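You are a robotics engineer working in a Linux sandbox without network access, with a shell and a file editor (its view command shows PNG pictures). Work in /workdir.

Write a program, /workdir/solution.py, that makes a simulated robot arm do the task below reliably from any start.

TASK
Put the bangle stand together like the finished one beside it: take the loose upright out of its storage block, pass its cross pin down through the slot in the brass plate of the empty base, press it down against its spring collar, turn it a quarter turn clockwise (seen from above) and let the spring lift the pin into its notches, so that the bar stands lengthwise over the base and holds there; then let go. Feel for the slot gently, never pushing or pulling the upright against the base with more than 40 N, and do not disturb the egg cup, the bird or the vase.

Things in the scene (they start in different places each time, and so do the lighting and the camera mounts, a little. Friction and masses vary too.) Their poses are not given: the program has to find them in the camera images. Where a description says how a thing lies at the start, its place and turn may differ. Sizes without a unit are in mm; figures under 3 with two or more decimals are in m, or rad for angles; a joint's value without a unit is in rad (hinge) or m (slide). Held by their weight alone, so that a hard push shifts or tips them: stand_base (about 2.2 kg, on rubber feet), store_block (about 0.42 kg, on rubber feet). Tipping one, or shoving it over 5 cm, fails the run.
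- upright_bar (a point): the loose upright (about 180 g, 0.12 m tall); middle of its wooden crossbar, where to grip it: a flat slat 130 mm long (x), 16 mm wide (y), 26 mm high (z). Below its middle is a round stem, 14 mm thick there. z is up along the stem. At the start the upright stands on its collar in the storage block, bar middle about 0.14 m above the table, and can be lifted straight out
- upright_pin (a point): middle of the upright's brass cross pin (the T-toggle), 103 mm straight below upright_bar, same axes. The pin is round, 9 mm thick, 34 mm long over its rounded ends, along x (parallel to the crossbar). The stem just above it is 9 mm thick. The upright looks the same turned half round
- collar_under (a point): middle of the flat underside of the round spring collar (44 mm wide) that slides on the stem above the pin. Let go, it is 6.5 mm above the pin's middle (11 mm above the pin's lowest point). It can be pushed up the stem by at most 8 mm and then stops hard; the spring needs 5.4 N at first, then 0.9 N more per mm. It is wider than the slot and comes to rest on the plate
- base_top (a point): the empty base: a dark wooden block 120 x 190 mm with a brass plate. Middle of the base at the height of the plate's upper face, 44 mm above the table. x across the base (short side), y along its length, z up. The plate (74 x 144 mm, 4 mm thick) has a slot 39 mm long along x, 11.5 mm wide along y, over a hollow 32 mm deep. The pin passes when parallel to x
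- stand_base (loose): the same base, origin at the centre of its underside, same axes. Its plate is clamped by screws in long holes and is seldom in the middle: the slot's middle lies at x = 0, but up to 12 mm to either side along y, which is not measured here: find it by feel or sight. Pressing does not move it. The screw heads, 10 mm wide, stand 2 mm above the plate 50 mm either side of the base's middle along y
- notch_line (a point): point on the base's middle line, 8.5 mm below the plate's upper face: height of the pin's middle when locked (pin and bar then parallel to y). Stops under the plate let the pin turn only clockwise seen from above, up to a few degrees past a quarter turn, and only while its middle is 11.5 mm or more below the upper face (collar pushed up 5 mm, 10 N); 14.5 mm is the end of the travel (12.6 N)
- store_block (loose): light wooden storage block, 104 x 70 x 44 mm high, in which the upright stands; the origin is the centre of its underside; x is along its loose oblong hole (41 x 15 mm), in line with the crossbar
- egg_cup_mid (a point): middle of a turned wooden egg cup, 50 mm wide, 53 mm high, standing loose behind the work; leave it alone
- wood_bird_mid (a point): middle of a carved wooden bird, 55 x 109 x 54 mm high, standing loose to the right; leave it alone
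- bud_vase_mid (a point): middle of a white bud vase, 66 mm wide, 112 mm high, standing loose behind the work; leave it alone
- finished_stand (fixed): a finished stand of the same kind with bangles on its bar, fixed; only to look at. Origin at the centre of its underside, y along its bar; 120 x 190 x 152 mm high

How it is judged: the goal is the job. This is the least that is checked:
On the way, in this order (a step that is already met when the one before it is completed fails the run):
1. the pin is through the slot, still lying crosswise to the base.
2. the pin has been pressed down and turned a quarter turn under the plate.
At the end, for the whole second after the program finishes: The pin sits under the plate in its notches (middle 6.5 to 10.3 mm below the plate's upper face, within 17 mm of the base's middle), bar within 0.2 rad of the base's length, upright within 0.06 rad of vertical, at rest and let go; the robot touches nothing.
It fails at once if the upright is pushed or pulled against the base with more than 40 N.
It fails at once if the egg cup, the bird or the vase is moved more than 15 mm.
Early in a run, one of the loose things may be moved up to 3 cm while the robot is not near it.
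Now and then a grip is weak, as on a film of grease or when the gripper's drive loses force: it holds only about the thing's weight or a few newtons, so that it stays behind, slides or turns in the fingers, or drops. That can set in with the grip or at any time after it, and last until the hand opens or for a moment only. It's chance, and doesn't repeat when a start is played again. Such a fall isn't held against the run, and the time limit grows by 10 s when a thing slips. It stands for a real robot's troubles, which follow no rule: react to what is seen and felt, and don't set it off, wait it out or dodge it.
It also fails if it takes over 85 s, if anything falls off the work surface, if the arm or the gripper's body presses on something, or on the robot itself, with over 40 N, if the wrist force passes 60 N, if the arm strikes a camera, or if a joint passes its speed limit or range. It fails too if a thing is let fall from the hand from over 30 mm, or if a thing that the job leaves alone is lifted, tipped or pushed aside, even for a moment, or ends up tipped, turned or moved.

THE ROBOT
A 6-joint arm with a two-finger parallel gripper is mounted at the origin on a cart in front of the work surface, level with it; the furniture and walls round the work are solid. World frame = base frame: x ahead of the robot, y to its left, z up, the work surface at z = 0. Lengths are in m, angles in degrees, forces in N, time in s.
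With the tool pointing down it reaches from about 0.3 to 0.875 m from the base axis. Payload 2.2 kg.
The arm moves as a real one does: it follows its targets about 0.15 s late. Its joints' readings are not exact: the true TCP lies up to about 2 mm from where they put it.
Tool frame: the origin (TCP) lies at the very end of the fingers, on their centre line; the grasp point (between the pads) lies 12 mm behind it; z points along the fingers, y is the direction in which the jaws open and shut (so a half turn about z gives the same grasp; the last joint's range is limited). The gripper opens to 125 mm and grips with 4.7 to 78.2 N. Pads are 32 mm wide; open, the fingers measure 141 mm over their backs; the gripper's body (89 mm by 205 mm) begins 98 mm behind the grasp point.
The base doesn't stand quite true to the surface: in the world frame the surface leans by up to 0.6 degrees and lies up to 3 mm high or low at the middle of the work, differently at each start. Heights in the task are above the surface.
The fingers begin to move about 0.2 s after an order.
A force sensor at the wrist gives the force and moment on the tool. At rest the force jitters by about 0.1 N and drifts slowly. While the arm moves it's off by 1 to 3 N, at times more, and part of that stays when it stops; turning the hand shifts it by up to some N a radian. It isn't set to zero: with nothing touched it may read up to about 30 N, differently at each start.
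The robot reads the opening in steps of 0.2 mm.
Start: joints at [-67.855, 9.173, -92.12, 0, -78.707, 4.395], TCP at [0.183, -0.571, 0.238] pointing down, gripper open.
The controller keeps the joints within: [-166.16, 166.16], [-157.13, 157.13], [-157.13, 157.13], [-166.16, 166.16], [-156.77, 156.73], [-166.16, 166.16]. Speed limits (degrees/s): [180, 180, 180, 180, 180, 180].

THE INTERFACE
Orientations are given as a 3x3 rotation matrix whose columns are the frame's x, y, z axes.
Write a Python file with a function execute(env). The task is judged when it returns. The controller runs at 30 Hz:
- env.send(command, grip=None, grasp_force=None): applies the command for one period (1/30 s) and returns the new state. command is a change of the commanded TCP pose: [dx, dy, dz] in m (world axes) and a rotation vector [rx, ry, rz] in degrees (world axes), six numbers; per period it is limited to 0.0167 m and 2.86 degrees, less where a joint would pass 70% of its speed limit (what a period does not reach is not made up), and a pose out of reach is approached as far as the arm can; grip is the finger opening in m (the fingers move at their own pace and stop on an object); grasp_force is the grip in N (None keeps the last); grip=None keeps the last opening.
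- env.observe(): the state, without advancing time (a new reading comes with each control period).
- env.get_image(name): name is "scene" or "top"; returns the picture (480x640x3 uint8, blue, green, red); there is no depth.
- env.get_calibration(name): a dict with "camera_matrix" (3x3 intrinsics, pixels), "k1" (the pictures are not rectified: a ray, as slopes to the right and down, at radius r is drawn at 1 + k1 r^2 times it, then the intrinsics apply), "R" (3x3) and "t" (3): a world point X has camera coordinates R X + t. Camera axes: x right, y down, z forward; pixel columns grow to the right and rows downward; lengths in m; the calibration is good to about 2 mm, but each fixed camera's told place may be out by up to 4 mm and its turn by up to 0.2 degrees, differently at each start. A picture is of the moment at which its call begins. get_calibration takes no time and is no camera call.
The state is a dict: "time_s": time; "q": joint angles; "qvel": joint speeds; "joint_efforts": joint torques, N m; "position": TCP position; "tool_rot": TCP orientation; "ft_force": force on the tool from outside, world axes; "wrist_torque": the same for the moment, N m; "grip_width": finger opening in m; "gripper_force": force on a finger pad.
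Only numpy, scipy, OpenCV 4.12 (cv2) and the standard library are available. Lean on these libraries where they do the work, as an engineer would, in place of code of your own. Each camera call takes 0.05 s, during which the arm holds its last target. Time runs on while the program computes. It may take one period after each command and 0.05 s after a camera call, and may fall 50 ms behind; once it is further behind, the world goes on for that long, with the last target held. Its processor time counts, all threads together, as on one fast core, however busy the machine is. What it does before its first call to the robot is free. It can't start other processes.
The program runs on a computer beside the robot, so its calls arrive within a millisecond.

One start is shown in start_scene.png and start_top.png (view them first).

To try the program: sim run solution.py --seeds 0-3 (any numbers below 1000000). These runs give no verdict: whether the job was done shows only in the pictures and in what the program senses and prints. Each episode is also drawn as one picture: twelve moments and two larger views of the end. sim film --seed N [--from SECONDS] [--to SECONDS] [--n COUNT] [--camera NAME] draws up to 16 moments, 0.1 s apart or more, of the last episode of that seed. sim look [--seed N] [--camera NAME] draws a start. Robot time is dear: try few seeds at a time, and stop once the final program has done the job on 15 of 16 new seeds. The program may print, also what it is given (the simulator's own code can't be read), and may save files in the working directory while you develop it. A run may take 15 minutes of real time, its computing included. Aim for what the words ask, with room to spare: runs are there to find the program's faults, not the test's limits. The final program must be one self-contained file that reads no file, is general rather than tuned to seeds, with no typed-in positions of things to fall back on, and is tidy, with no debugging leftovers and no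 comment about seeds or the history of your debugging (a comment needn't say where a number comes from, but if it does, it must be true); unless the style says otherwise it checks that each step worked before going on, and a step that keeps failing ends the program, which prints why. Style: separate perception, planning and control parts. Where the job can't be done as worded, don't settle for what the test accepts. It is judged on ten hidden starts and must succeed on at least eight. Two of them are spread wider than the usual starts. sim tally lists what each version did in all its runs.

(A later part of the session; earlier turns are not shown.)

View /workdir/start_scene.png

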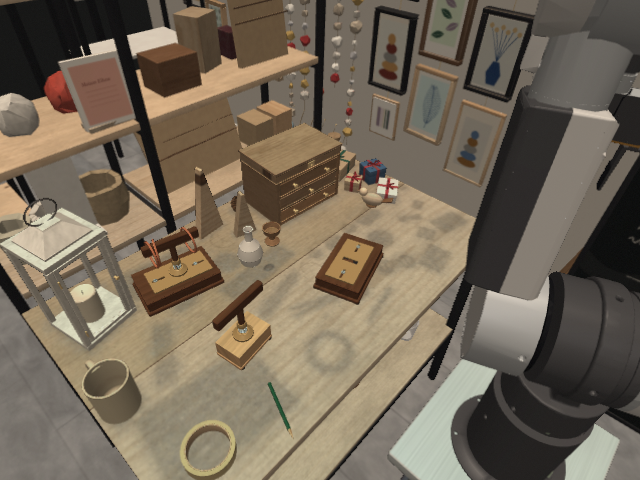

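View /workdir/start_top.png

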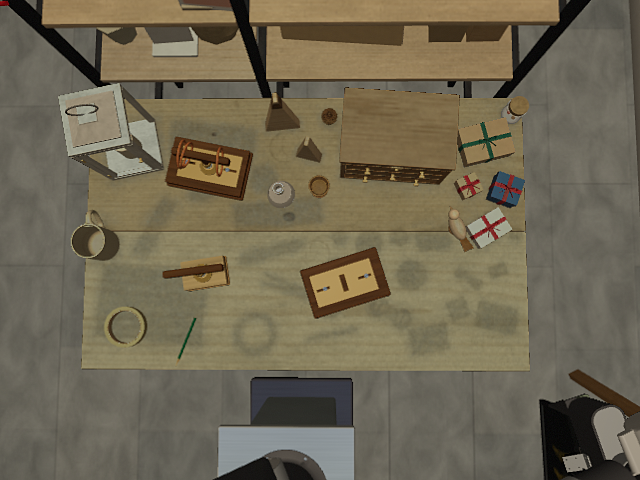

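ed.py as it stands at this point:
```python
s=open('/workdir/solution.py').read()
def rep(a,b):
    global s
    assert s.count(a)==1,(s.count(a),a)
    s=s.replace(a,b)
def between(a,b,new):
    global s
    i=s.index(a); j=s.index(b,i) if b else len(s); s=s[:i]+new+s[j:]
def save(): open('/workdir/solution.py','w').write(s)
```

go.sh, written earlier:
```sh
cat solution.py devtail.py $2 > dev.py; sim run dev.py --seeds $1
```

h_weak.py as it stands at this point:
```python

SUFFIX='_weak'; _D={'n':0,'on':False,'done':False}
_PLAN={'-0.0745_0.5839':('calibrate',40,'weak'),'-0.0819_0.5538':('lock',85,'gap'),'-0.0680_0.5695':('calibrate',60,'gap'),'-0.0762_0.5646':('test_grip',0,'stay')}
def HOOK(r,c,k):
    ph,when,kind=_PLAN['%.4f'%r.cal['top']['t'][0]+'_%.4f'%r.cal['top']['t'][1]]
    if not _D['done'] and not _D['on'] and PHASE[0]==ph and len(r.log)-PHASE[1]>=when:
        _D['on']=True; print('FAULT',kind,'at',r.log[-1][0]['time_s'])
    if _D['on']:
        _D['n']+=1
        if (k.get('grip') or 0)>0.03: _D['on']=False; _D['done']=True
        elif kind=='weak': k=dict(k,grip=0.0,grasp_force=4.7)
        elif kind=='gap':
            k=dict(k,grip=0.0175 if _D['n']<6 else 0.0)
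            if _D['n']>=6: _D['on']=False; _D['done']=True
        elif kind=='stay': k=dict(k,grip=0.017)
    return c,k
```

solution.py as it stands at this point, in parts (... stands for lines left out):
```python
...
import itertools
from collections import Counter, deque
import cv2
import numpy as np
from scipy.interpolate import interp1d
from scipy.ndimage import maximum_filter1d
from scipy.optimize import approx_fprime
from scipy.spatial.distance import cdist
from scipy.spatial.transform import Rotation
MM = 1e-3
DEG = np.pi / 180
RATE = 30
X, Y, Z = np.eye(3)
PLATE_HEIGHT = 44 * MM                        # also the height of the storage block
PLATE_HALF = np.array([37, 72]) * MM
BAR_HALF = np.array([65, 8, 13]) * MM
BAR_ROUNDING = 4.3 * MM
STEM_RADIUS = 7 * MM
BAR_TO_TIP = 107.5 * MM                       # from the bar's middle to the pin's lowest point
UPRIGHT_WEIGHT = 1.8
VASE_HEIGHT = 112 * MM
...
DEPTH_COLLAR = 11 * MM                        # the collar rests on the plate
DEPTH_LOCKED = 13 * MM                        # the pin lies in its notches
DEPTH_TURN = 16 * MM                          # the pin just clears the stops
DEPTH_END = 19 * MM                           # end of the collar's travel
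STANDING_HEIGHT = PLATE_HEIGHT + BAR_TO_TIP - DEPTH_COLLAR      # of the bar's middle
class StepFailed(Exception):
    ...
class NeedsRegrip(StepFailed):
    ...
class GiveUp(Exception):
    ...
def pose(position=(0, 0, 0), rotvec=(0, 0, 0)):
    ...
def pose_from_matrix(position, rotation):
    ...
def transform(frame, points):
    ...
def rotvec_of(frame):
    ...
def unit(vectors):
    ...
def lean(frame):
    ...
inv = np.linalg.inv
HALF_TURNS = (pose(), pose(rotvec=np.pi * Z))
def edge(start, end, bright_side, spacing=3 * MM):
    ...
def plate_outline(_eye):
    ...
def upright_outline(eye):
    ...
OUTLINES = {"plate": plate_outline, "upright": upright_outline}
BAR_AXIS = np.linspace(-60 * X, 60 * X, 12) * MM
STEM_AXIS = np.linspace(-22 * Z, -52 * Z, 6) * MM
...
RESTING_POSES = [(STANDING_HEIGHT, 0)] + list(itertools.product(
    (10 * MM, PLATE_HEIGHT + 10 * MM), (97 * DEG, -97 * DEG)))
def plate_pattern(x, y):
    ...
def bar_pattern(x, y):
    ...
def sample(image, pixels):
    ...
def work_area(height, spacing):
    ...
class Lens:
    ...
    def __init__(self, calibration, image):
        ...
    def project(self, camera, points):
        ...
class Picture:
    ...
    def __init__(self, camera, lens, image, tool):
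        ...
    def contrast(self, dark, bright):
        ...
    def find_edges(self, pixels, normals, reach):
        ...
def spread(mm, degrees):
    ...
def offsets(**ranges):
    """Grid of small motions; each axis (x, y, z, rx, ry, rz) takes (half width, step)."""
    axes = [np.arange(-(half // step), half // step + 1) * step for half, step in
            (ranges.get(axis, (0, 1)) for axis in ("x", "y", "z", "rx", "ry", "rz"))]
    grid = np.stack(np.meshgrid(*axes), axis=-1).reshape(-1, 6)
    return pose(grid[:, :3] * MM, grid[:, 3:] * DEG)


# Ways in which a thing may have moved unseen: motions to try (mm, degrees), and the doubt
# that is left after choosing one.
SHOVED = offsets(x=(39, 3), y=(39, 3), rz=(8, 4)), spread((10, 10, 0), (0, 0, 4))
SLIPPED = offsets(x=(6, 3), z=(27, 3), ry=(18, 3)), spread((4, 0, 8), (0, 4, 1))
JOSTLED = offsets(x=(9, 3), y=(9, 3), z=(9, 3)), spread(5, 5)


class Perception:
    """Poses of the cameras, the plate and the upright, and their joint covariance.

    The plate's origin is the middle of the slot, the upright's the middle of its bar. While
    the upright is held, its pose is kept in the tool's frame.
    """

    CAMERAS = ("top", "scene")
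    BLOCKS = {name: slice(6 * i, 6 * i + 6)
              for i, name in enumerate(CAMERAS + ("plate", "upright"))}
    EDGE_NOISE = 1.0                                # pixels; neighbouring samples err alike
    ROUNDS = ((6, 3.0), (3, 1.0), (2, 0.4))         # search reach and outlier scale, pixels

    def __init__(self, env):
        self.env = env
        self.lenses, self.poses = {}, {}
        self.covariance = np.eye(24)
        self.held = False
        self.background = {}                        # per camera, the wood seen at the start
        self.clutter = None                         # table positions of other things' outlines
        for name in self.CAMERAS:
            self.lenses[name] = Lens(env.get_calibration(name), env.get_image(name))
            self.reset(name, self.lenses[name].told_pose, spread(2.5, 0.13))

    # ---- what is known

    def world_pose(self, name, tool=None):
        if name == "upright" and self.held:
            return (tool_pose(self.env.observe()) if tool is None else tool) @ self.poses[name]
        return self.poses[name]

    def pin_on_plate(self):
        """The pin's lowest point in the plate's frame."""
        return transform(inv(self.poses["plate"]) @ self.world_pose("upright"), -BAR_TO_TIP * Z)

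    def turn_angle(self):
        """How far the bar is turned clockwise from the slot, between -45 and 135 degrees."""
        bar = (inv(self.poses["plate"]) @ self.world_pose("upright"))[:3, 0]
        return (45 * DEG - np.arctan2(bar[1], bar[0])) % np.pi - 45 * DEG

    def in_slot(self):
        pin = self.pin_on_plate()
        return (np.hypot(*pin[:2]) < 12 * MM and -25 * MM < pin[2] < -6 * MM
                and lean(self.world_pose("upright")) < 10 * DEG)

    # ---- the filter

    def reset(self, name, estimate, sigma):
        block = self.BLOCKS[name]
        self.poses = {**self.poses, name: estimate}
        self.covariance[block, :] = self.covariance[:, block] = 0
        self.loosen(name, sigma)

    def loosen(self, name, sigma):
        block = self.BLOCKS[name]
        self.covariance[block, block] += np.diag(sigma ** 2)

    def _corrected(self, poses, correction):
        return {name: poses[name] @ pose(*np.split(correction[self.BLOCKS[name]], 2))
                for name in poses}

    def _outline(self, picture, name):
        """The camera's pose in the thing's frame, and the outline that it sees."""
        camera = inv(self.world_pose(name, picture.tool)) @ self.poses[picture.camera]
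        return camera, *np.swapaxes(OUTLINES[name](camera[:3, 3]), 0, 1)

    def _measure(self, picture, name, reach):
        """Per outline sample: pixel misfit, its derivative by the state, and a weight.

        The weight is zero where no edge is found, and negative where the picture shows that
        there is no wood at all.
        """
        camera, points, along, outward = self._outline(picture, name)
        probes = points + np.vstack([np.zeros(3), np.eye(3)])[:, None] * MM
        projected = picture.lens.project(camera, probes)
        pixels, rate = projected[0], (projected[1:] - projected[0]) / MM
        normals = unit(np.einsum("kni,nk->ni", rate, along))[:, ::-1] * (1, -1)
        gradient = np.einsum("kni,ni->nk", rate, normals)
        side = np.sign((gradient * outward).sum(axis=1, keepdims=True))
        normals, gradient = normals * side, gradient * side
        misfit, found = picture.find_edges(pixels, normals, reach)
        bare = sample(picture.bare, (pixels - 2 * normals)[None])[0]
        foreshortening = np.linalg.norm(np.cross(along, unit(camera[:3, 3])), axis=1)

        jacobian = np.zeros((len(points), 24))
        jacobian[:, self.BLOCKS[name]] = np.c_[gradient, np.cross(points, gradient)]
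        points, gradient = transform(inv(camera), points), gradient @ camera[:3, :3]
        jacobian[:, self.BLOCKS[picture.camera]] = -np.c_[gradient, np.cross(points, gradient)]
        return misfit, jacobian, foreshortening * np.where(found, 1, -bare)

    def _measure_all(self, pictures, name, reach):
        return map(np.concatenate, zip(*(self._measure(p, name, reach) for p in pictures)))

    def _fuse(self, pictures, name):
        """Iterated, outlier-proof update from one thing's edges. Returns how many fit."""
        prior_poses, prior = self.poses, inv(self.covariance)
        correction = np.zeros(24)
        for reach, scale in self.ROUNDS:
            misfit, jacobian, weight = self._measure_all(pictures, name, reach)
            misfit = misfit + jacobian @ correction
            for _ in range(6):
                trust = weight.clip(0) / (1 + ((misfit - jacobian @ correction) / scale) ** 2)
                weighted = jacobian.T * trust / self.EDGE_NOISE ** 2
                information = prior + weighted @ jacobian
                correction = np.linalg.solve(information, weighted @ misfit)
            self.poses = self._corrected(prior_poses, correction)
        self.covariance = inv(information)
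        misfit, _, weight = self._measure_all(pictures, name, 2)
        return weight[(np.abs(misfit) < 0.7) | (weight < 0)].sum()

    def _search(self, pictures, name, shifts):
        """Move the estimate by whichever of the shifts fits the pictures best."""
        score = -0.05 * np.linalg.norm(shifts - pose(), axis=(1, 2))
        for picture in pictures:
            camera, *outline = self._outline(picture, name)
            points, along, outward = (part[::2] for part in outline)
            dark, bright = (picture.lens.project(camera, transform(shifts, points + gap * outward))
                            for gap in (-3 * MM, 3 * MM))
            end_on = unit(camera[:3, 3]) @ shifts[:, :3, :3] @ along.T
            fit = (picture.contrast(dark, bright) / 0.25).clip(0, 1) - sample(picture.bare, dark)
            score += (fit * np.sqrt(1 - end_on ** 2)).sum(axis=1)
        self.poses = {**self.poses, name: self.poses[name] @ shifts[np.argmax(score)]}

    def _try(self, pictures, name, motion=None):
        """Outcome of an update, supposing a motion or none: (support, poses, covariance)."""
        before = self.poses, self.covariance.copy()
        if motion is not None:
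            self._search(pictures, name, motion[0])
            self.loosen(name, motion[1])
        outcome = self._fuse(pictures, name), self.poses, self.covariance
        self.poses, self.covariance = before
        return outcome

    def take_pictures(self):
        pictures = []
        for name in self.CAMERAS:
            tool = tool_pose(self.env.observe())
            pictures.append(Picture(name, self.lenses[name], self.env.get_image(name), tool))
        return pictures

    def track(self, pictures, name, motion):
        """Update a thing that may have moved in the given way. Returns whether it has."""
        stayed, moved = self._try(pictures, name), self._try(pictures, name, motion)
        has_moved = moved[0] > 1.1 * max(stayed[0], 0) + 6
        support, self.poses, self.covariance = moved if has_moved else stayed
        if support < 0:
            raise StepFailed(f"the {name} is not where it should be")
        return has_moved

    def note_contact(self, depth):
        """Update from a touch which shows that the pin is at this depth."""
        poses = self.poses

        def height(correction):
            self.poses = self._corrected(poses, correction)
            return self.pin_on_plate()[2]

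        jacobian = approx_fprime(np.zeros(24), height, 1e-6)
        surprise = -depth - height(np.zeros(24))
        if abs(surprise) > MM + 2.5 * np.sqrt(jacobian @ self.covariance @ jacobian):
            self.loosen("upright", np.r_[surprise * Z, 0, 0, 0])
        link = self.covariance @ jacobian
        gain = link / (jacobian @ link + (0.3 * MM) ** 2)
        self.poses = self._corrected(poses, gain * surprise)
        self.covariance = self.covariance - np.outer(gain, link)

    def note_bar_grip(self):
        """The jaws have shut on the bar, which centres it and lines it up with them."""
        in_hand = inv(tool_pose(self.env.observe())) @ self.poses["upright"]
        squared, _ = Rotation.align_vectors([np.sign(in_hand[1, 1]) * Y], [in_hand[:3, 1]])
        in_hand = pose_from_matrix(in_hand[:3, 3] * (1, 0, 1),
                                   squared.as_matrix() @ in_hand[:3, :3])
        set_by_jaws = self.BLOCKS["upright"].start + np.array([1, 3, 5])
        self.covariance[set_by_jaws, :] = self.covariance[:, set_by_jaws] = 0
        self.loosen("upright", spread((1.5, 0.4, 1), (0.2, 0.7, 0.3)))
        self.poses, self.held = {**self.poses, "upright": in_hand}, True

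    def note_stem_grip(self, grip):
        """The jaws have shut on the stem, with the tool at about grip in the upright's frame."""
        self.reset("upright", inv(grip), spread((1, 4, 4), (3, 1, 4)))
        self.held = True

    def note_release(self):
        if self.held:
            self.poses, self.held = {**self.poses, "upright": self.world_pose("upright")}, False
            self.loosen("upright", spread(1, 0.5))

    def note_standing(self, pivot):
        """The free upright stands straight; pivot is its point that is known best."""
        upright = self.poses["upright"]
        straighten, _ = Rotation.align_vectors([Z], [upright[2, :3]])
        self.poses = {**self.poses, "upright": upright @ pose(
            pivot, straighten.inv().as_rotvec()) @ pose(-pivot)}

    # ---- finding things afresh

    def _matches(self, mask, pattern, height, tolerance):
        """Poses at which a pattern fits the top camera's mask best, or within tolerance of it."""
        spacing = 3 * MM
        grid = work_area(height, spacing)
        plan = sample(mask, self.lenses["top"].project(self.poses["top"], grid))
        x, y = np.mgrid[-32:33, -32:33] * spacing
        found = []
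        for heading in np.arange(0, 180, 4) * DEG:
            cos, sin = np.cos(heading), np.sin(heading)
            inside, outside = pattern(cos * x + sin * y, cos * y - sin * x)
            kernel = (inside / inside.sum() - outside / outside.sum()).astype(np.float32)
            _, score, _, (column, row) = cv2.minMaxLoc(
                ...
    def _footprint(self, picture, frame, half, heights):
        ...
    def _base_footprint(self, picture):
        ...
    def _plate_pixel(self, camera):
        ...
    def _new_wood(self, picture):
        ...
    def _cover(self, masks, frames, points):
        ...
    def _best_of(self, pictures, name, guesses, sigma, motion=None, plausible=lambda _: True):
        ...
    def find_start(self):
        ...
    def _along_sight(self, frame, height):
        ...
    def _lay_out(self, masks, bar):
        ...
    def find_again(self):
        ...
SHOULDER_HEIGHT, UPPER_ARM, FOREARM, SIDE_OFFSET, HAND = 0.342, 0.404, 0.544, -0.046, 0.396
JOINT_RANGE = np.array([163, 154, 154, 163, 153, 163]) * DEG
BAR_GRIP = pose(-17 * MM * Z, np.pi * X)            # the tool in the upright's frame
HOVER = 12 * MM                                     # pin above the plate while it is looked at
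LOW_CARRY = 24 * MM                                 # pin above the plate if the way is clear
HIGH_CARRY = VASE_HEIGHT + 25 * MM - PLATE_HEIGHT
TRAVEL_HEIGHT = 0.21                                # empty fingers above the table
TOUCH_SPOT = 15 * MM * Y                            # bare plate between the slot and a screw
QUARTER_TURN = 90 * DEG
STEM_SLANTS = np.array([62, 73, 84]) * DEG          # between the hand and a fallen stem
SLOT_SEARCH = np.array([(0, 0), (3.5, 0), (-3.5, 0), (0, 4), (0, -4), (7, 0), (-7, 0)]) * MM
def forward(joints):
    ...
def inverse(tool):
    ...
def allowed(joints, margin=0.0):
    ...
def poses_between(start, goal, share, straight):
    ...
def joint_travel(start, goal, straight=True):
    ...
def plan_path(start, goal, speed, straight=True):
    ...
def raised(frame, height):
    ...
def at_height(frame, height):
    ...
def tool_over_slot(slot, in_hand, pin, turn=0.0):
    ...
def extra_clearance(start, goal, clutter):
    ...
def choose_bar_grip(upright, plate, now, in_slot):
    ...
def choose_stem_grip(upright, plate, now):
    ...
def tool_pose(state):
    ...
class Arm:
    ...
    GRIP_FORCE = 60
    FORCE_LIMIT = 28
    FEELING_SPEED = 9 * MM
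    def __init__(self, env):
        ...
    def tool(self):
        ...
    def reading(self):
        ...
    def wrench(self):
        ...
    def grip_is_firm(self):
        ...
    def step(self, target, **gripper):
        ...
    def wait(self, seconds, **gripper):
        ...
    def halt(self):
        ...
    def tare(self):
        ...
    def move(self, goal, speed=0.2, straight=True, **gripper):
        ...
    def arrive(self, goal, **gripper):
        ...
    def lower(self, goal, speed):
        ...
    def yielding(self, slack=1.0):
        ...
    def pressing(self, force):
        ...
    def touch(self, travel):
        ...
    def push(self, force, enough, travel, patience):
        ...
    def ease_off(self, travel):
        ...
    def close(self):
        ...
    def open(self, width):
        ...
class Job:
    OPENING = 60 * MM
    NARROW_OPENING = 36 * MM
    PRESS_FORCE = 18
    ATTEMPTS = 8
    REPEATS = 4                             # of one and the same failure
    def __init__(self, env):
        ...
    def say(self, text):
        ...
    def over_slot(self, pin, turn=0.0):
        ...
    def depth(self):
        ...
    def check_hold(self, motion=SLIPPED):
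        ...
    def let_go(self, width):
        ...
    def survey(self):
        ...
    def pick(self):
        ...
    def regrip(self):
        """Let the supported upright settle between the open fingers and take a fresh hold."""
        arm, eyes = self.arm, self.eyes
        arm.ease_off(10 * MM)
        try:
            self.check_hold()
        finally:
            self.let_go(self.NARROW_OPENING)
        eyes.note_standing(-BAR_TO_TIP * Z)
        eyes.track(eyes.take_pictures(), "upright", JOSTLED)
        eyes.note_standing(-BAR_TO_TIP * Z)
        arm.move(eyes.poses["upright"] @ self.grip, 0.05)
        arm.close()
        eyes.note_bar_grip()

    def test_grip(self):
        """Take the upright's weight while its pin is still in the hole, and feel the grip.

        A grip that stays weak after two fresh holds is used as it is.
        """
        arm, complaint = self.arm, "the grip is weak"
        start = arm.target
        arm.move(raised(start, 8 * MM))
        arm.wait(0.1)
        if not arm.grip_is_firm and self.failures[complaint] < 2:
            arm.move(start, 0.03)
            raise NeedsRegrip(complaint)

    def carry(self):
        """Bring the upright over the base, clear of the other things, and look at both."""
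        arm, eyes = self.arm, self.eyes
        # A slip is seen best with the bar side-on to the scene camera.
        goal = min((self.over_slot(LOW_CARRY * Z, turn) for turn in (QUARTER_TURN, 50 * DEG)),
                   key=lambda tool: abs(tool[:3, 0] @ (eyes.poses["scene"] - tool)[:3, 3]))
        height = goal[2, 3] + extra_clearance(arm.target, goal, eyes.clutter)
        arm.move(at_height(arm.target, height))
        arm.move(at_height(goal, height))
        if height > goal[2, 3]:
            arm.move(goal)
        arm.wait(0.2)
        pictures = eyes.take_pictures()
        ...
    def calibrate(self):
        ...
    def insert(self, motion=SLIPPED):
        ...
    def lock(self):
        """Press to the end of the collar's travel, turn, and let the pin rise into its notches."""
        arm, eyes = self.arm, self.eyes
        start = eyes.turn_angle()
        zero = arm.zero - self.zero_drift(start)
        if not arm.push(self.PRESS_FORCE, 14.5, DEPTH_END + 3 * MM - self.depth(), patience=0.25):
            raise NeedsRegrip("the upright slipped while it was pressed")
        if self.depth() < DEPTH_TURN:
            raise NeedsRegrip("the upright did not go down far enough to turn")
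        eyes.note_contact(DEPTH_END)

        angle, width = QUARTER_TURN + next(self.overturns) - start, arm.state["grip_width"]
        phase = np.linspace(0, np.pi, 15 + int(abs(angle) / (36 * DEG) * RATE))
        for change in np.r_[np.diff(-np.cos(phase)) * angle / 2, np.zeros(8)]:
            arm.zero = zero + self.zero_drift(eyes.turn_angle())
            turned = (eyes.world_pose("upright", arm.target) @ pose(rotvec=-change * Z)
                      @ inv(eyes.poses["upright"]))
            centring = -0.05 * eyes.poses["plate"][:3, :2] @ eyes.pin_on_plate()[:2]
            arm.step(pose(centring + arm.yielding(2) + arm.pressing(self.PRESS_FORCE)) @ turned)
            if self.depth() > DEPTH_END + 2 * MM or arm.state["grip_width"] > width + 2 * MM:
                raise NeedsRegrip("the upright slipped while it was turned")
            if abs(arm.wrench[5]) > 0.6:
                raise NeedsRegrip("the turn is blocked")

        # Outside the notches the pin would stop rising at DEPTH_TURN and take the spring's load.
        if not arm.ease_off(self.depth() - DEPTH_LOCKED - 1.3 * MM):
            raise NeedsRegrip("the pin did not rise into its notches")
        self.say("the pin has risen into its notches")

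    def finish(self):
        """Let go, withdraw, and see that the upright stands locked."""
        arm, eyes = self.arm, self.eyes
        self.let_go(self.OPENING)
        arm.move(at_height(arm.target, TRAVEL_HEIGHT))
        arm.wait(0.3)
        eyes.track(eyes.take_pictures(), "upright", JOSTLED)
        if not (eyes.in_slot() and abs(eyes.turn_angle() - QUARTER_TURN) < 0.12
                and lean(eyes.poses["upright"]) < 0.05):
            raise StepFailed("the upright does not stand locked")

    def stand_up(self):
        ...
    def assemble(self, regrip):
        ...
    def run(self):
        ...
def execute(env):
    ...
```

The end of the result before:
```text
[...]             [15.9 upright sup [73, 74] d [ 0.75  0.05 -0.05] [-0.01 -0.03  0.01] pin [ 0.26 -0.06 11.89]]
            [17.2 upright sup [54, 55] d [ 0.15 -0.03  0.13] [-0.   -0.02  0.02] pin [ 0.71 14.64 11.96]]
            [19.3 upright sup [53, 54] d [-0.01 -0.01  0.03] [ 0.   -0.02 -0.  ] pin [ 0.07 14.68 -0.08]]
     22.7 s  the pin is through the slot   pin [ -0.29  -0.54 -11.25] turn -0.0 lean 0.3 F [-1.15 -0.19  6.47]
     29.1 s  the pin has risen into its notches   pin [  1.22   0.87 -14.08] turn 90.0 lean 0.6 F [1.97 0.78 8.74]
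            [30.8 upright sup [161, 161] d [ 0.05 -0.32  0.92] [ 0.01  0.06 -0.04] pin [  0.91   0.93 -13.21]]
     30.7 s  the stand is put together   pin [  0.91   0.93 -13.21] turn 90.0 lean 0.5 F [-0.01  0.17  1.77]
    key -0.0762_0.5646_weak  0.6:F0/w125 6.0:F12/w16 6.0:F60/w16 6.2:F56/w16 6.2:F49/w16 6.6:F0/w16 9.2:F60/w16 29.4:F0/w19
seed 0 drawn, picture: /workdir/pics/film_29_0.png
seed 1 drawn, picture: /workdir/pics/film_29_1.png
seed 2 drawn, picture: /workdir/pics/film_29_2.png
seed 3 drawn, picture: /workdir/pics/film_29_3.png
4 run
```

```bash
cd /workdir; python3 - <<'E'
from ed import *
between('    def note_contact','    def note_bar_grip','''    def _note_pin(self, pin, sigma):
        """Update from knowing, to within sigma along each axis, where pin_on_plate is."""
        poses = self.poses

        def predicted(correction):
            self.poses = self._corrected(poses, correction)
            return self.pin_on_plate()

        jacobian = approx_fprime(np.zeros(24), predicted, 1e-6)
        link = self.covariance @ jacobian.T
        gain = link @ inv(jacobian @ link + np.diag(np.square(sigma)))
        self.poses = self._corrected(poses, gain @ (pin - predicted(np.zeros(24))))
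        self.covariance = self.covariance - gain @ link.T

    def note_contact(self, depth):
        """A touch has shown the pin to be at this depth; a big surprise means a slip."""
        pin = self.pin_on_plate()
        surprise = abs(pin[2] + depth)
        if surprise > 3 * MM:
            self.loosen("upright", np.r_[surprise * Z, 0, 0, 0])
        self._note_pin(np.r_[pin[:2], -depth], (1, 1, 0.3 * MM))

''')
between('    def note_standing','    # ---- finding','''    def note_standing(self, pivot):
        """The free upright stands straight; pivot is its point that is known best."""
        upright = self.poses["upright"]
        straighten, _ = Rotation.align_vectors([upright[2, :3]], [Z])
        self.poses = {**self.poses,
                      "upright": upright @ pose(pivot, straighten.as_rotvec()) @ pose(-pivot)}

    def note_settled(self):
        """The upright, just let go, stands straight; in the slot, that also fixes its place."""
        self.note_standing(-BAR_TO_TIP * Z)
        if self.in_slot():
            depth = np.clip(-self.pin_on_plate()[2], DEPTH_COLLAR, DEPTH_TURN)
            self.loosen("upright", spread((3, 3, 10), 0))
            self._note_pin(-depth * Z, np.array([0.8, 0.8, 2]) * MM)

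''')
rep("-25 * MM < pin[2] < -6 * MM","pin[2] < -6 * MM")
rep('''        eyes.note_standing(-BAR_TO_TIP * Z)
        eyes.track(eyes.take_pictures(), "upright", JOSTLED)
        eyes.note_standing(-BAR_TO_TIP * Z)
''','''        eyes.note_settled()
        if eyes.track(eyes.take_pictures(), "upright", JOSTLED):
            eyes.note_settled()
''')
rep('''        eyes.note_standing(-BAR_TO_TIP * Z)
        arm.move(arm.target @''','''        eyes.note_settled()
        arm.move(arm.target @''')
between('    def test_grip','    def carry','''    def test_grip(self):
        """Raise the upright while its pin is still in the hole, and check that it comes along.

        A grip that feels weak but holds is used as it is after two fresh holds.
        """
        arm, eyes = self.arm, self.eyes
        start, weak = arm.target, "the grip is weak"
        arm.move(raised(start, 8 * MM))
        arm.wait(0.2)
        if arm.wrench[2] < -8:
            complaint = "the upright does not come free"
        elif eyes.track(eyes.take_pictures(), "upright", SLIPPED):
            complaint = "the upright stayed behind"
        elif not arm.grip_is_firm and self.failures[weak] < 2:
            complaint = weak
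        else:
            return
        arm.move(start, 0.03)
        raise NeedsRegrip(complaint)

''')
between('''        start = eyes.turn_angle()
''','''        angle, width =''','''        start, top = eyes.turn_angle(), arm.tool[2, 3]
        zero = arm.zero - self.zero_drift(start)
        travel = DEPTH_END + 3 * MM - min(self.depth(), DEPTH_COLLAR)
        if not arm.push(self.PRESS_FORCE, 14.5, travel, patience=0.25):
            raise NeedsRegrip("the upright slipped while it was pressed")
        if top - arm.tool[2, 3] < 4 * MM and abs(start) < 3 * DEG:
            arm.ease_off(10 * MM)
            eyes.note_contact(0)
            raise StepFailed("no spring was felt, so the pin stands on the plate")
        eyes.note_contact(DEPTH_END)

''')
rep('''                and lean(eyes.poses["upright"]) < 0.05):''','''                and abs(self.depth() - DEPTH_LOCKED) < 2.5 * MM
                and lean(eyes.poses["upright"]) < 0.05):''')
save()
E
cat > h_weak.py <<'E'

SUFFIX='_weak'; _D={'n':0,'on':False,'done':False}
_PLAN={'-0.0745_0.5839':('lock',110,'gap'),'-0.0819_0.5538':('lock',88,'gap'),'-0.0680_0.5695':('lock',135,'slack'),'-0.0762_0.5646':('insert',95,'slack')}
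def HOOK(r,c,k):
    ph,when,kind=_PLAN['%.4f'%r.cal['top']['t'][0]+'_%.4f'%r.cal['top']['t'][1]]
    if not _D['done'] and not _D['on'] and PHASE[0]==ph and len(r.log)-PHASE[1]>=when:
        _D['on']=True; print('FAULT',kind,'at',r.log[-1][0]['time_s'])
    if _D['on']:
        _D['n']+=1
        if (k.get('grip') or 0)>0.03: _D['on']=False; _D['done']=True
        elif kind=='gap':
            k=dict(k,grip=0.0175 if _D['n']<6 else 0.0)
            if _D['n']>=6: _D['on']=False; _D['done']=True
        elif kind=='slack': k=dict(k,grip=0.017)
    return c,k
E
bash go.sh 0-3 h_weak.py | cut -c1-200
```

```text
seed 0: ran (37.43 s, 0.66 s of it while the program computed)
  peaks (forces smoothed over 0.04 s; joint_speed as a share of its limit): {'wrist_N': 20.07, 'joint_speed': 0.43}
  printed:
            [4.2 upright sup [64, 62] d [0.03 0.02 0.05] [-0.01  0.    0.01] pin [  87.26 -326.84  -12.25]]
            [7.6 upright sup [32, 40] d [ 0.43  0.05 -0.38] [-0.01  0.03  0.02] pin [  84.77 -326.7    -5.3 ]]
      8.2 s  the grip is weak   pin [  87.17 -327.94   -9.1 ] turn 63.8 lean 0.2 F [-0.32 -0.3   4.48]
            [9.1 upright sup [38, 39] d [-0.33 -0.   -0.03] [-0.   -0.02 -0.01] pin [  84.93 -327.28  -11.74]]
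            [9.7 upright sup [49, 51] d [-0.64 -0.09  0.28] [-0.04  0.03  0.05] pin [  85.44 -327.84  -11.45]]
            [11.7 upright sup [37, 38] d [-0.69  0.   -0.22] [-0.01 -0.04 -0.01] pin [  85.79 -328.12   -3.84]]
            [14.2 plate sup [81, 203] d [  1.25 -17.27   0.35] [ 0.05 -0.03 -0.01] pin [-1.52 16.75 24.19]]
     14.1 s  the base has moved   pin [-1.52 16.75 24.19] turn 90.0 lean 0.1 F [ 2.88 -0.02 -0.22]
            [14.2 upright sup [75, 75] d [ 0.4  -0.08  0.06] [ 0.01 -0.05  0.04] pin [-0.52 16.66 24.48]]
            [15.9 upright sup [71, 70] d [-0.19 -0.    0.08] [ 0.01 -0.04  0.01] pin [-0.06  0.54 12.08]]
            [17.2 upright sup [38, 38] d [-0.94 -0.04  0.25] [0.   0.02 0.05] pin [ 0.69  0.58 12.1 ]]
            [18.5 upright sup [72, 73] d [-0.14  0.03  0.06] [-0.01 -0.07 -0.01] pin [  0.15 -14.69  12.05]]
            [20.5 upright sup [78, 78] d [0.01 0.01 0.07] [-0.01 -0.   -0.02] pin [  0.38 -14.79   0.1 ]]
     23.9 s  the pin is through the slot   pin [  0.39   0.4  -11.15] turn -0.0 lean 0.2 F [-1.2  -0.29  6.52]
    FAULT gap at 27.575
     27.8 s  the upright slipped while it was turned   pin [ -2.24  -0.3  -21.29] turn 80.9 lean 0.5 F [1.42 0.98 9.66]
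            [28.0 upright sup [9, 53] d [-0.39 -0.02  8.99] [ 0.01 -0.87  0.91] pin [ -2.4    0.71 -13.01]]
     27.9 s  the upright has shifted in the fingers   pin [ -2.4    0.71 -13.01] turn 83.2 lean 1.1 F [ 1.38 -0.28  1.64]
            [28.6 upright sup [54, 55] d [-0.94  1.44  0.62] [-0.41 -0.42 -0.64] pin [ -0.72  -0.21 -12.41]]
     34.4 s  the pin has risen into its notches   pin [  0.09  -0.28 -14.12] turn 90.1 lean 1.0 F [1.88 0.66 8.32]
            [36.1 upright sup [139, 141] d [-0.77 -0.74  1.11] [ 0.19  0.05 -0.17] pin [  0.49  -1.14 -13.12]]
     36.0 s  the stand is put together   pin [  0.49  -1.14 -13.12] turn 90.2 lean 0.8 F [-0.22 -0.14  1.6 ]
    key -0.0745_0.5839_weak  0.6:F0/w125 6.6:F13/w16 6.7:F60/w16 6.9:F34/w16 6.9:F30/w16 9.4:F0/w19 10.8:F60/w16 27.8:F1/w17 28.1:F60/w16 28.3:F1/w19 29.9:F60/w16 34.6:F0/w19
seed 1: ran (34.93 s, 0.57 s of it while the program computed)
  peaks (forces smoothed over 0.04 s; joint_speed as a share of its limit): {'wrist_N': 19.21, 'joint_speed': 0.42}
  printed:
            [5.3 upright sup [125, 125] d [-0.04 -0.02 -0.06] [-0.02  0.    0.01] pin [  78.93 -517.45  -10.41]]
            [8.7 upright sup [82, 81] d [-0.19  0.01 -0.15] [-0.01 -0.11  0.  ] pin [  79.73 -517.     -3.16]]
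            [12.0 plate sup [23, 109] d [-24.94   1.43   0.02] [-0.   0.   0.2] pin [24.93 -2.37 24.  ]]
     11.9 s  the base has moved   pin [24.93 -2.37 24.  ] turn 90.1 lean 0.0 F [-3.3  -1.46 -0.19]
            [12.1 upright sup [68, 70] d [-0.85  0.04 -1.94] [ 0.01 -0.01 -0.  ] pin [25.04 -2.88 21.82]]
            [13.8 upright sup [71, 71] d [-0.02  0.   -0.17] [ 0.   -0.07  0.01] pin [ 0.21 -0.16 11.83]]
            [15.1 upright sup [19, 20] d [-0.1   0.   -0.01] [ 0.   -0.02 -0.01] pin [ 0.02 -0.55 12.17]]
            [16.5 upright sup [58, 57] d [-0.53 -0.01 -0.12] [-0.01  0.04 -0.  ] pin [-0.14 14.19 11.96]]
            [18.7 upright sup [60, 59] d [ 0.   -0.02 -0.02] [-0.    0.02  0.  ] pin [ 0.79 13.84 -0.13]]
     21.9 s  the pin is through the slot   pin [  0.08  -0.25 -10.94] turn -0.0 lean 0.1 F [0.1  0.08 1.32]
    FAULT gap at 24.8333
     25.1 s  the upright slipped while it was turned   pin [  1.54  -1.07 -21.9 ] turn 47.1 lean 0.3 F [2.5  0.01 8.98]
            [25.3 upright sup [9, 20] d [-1.29  0.01  4.28] [-0.   -4.42  0.23] pin [  7.59  -6.68 -18.38]]
     25.2 s  the upright has shifted in the fingers   pin [  7.59  -6.68 -18.38] turn 52.6 lean 4.2 F [1.88 0.73 1.61]
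            [25.9 upright sup [30, 39] d [-1.84  1.42 -0.  ] [-0.34 -0.9   0.04] pin [  0.6    0.35 -15.76]]
     32.0 s  the pin has risen into its notches   pin [ -0.07   0.13 -14.13] turn 89.9 lean 3.4 F [ 2.26 -2.16  8.3 ]
            [33.6 upright sup [94, 97] d [-2.12 -2.17  1.95] [ 0.13 -1.07  0.01] pin [ -2.26   0.31 -11.98]]
     33.5 s  the stand is put together   pin [ -2.26   0.31 -11.98] turn 89.9 lean 2.7 F [-0.36 -0.04  1.76]
    key -0.0819_0.5538_weak  0.6:F0/w125 7.7:F5/w16 7.7:F60/w16 25.1:F0/w17 25.3:F60/w16 25.5:F0/w19 27.0:F60/w16 32.2:F1/w19
seed 2: ran (34.64 s, 0.51 s of it while the program computed)
  peaks (forces smoothed over 0.04 s; joint_speed as a share of its limit): {'wrist_N': 20.26, 'joint_speed': 0.55}
  printed:
            [4.5 upright sup [153, 152] d [-0.08 -0.26 -0.05] [ 0.02 -0.03 -0.  ] pin [186.15 231.66  -7.85]]
            [7.9 upright sup [104, 104] d [ 0.13  0.02 -0.18] [ 0.01 -0.08 -0.01] pin [184.96 232.8   -0.46]]
            [10.4 plate sup [-36, 103] d [17.53  4.86  0.17] [-0.07 -0.02 -0.05] pin [-17.58  -3.93  24.24]]
     10.3 s  the base has moved   pin [-17.58  -3.93  24.24] turn 50.0 lean 0.1 F [ 0.79  1.53 -0.27]
            [10.4 upright sup [55, 54] d [-2.91 -0.03 -0.08] [-0.02 -0.03  0.  ] pin [-13.55  -4.01  24.2 ]]
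            [12.4 upright sup [18, 16] d [ 0.02  0.   -0.04] [-0.    0.02  0.02] pin [-0.59  0.11 11.61]]
            [13.8 upright sup [53, 53] d [ 0.   -0.07 -0.01] [-0.01 -0.05  0.04] pin [ 0.25  0.25 12.25]]
            [15.1 upright sup [94, 94] d [-0.09 -0.08  0.05] [-0.   -0.06  0.01] pin [ -0.34 -14.35  11.88]]
            [17.2 upright sup [92, 93] d [-0.04 -0.01  0.05] [-0.   -0.02  0.  ] pin [  0.27 -15.18   0.02]]
     20.5 s  the pin is through the slot   pin [  0.37  -0.4  -11.34] turn -0.1 lean 0.3 F [-1.   -0.89  6.05]
    FAULT slack at 25.0
     25.3 s  the pin did not rise into its notches   pin [ -2.26   3.75 -21.98] turn 90.2 lean 0.2 F [-0.56  0.4   0.12]
            [25.5 upright sup [7, 19] d [-3.36 -0.    7.59] [ 0.01 -2.3  -0.06] pin [ -1.8    4.71 -14.34]]
     25.4 s  the upright has shifted in the fingers   pin [ -1.8    4.71 -14.34] turn 90.2 lean 2.1 F [-0.19  0.27  0.51]
            [26.1 upright sup [46, 45] d [-2.1   0.35  1.05] [-0.1  -1.08  0.45] pin [ -0.23   0.   -13.2 ]]
     31.6 s  the pin has risen into its notches   pin [ -0.36  -0.25 -14.12] turn 90.1 lean 0.8 F [ 1.39 -0.67  8.18]
            [33.3 upright sup [66, 65] d [-1.66 -0.33  0.38] [ 0.05 -0.41  0.1 ] pin [ -0.11  -1.15 -13.72]]
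     33.2 s  the stand is put together   pin [ -0.11  -1.15 -13.72] turn 90.0 lean 0.5 F [-0.34  0.21  1.39]
    key -0.0680_0.5695_weak  0.6:F0/w125 6.9:F13/w16 6.9:F60/w16 25.2:F0/w16 27.3:F60/w16 31.8:F0/w19
seed 3: ran (39.83 s, 0.89 s of it while the program computed)
  peaks (forces smoothed over 0.04 s; joint_speed as a share of its limit): {'wrist_N': 19.97, 'joint_speed': 0.42}
  printed:
            [3.5 upright sup [102, 102] d [-0.09 -0.04 -0.02] [-0.01 -0.03  0.02] pin [-168.34  386.51  -11.04]]
            [6.9 upright sup [78, 77] d [ 0.02 -0.    0.07] [-0.   -0.13 -0.  ] pin [-167.81  386.18   -3.66]]
            [9.8 plate sup [-15, 191] d [-22.47   0.21   0.16] [-0.01  0.05 -0.05] pin [22.27  0.25 23.83]]
      9.7 s  the base has moved   pin [22.27  0.25 23.83] turn 90.0 lean 0.1 F [-0.19 -0.14  0.11]
            [9.8 upright sup [93, 94] d [-0.99 -0.01 -1.51] [0.01 0.02 0.01] pin [22.03  1.09 22.59]]
            [11.5 upright sup [91, 91] d [-0.06 -0.   -0.  ] [-0.    0.01 -0.  ] pin [ 0.18 -0.14 11.87]]
            [12.8 upright sup [73, 74] d [ 1.34  0.03 -0.08] [-0.02 -0.03  0.  ] pin [ 0.89  0.42 11.94]]
            [14.2 upright sup [56, 57] d [ 0.1  -0.04  0.12] [-0.   -0.02  0.02] pin [ 0.49 14.53 11.99]]
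            [16.3 upright sup [54, 56] d [ 0.02 -0.02  0.02] [ 0.   -0.   -0.01] pin [ 0.01 14.62 -0.07]]
    FAULT slack at 17.4417
     18.2 s  the upright slid out of the fingers   pin [-0.62 -0.62  0.98] turn -0.0 lean 0.3 F [ 0.3  -0.45  1.7 ]
            [22.7 plate sup [237, 237] d [ 0.06 -0.04  0.18] [-0.06  0.03  0.09] pin [-0.68 -0.57  0.94]]
            [find [237, 237, 129, 129, -14, -11, -22, 9] [549.85 196.33 140.76] lean 0.0 slope 0.00]
            [27.5 upright sup [87, 87] d [ 0.02 -0.02  0.09] [-0.18  0.48  0.01] pin [ -0.11  -0.41 -10.84]]
     36.9 s  the pin has risen into its notches   pin [  1.07   0.64 -14.07] turn 90.0 lean 0.9 F [1.61 0.53 8.66]
            [38.5 upright sup [164, 164] d [-0.23 -0.6   0.92] [0.01 0.24 0.01] pin [  0.45   1.31 -13.21]]
     38.4 s  the stand is put together   pin [  0.45   1.31 -13.21] turn 90.0 lean 0.8 F [-0.25  0.05  1.56]
    key -0.0762_0.5646_weak  0.5:F0/w125 6.0:F12/w16 6.0:F60/w16 17.7:F0/w16 29.9:F5/w16 30.0:F60/w16 37.1:F0/w19
seed 0 drawn, picture: /workdir/pics/film_33_0.png
seed 1 drawn, picture: /workdir/pics/film_33_1.png
seed 2 drawn, picture: /workdir/pics/film_33_2.png
seed 3 drawn, picture: /workdir/pics/film_33_3.png
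4 run
```

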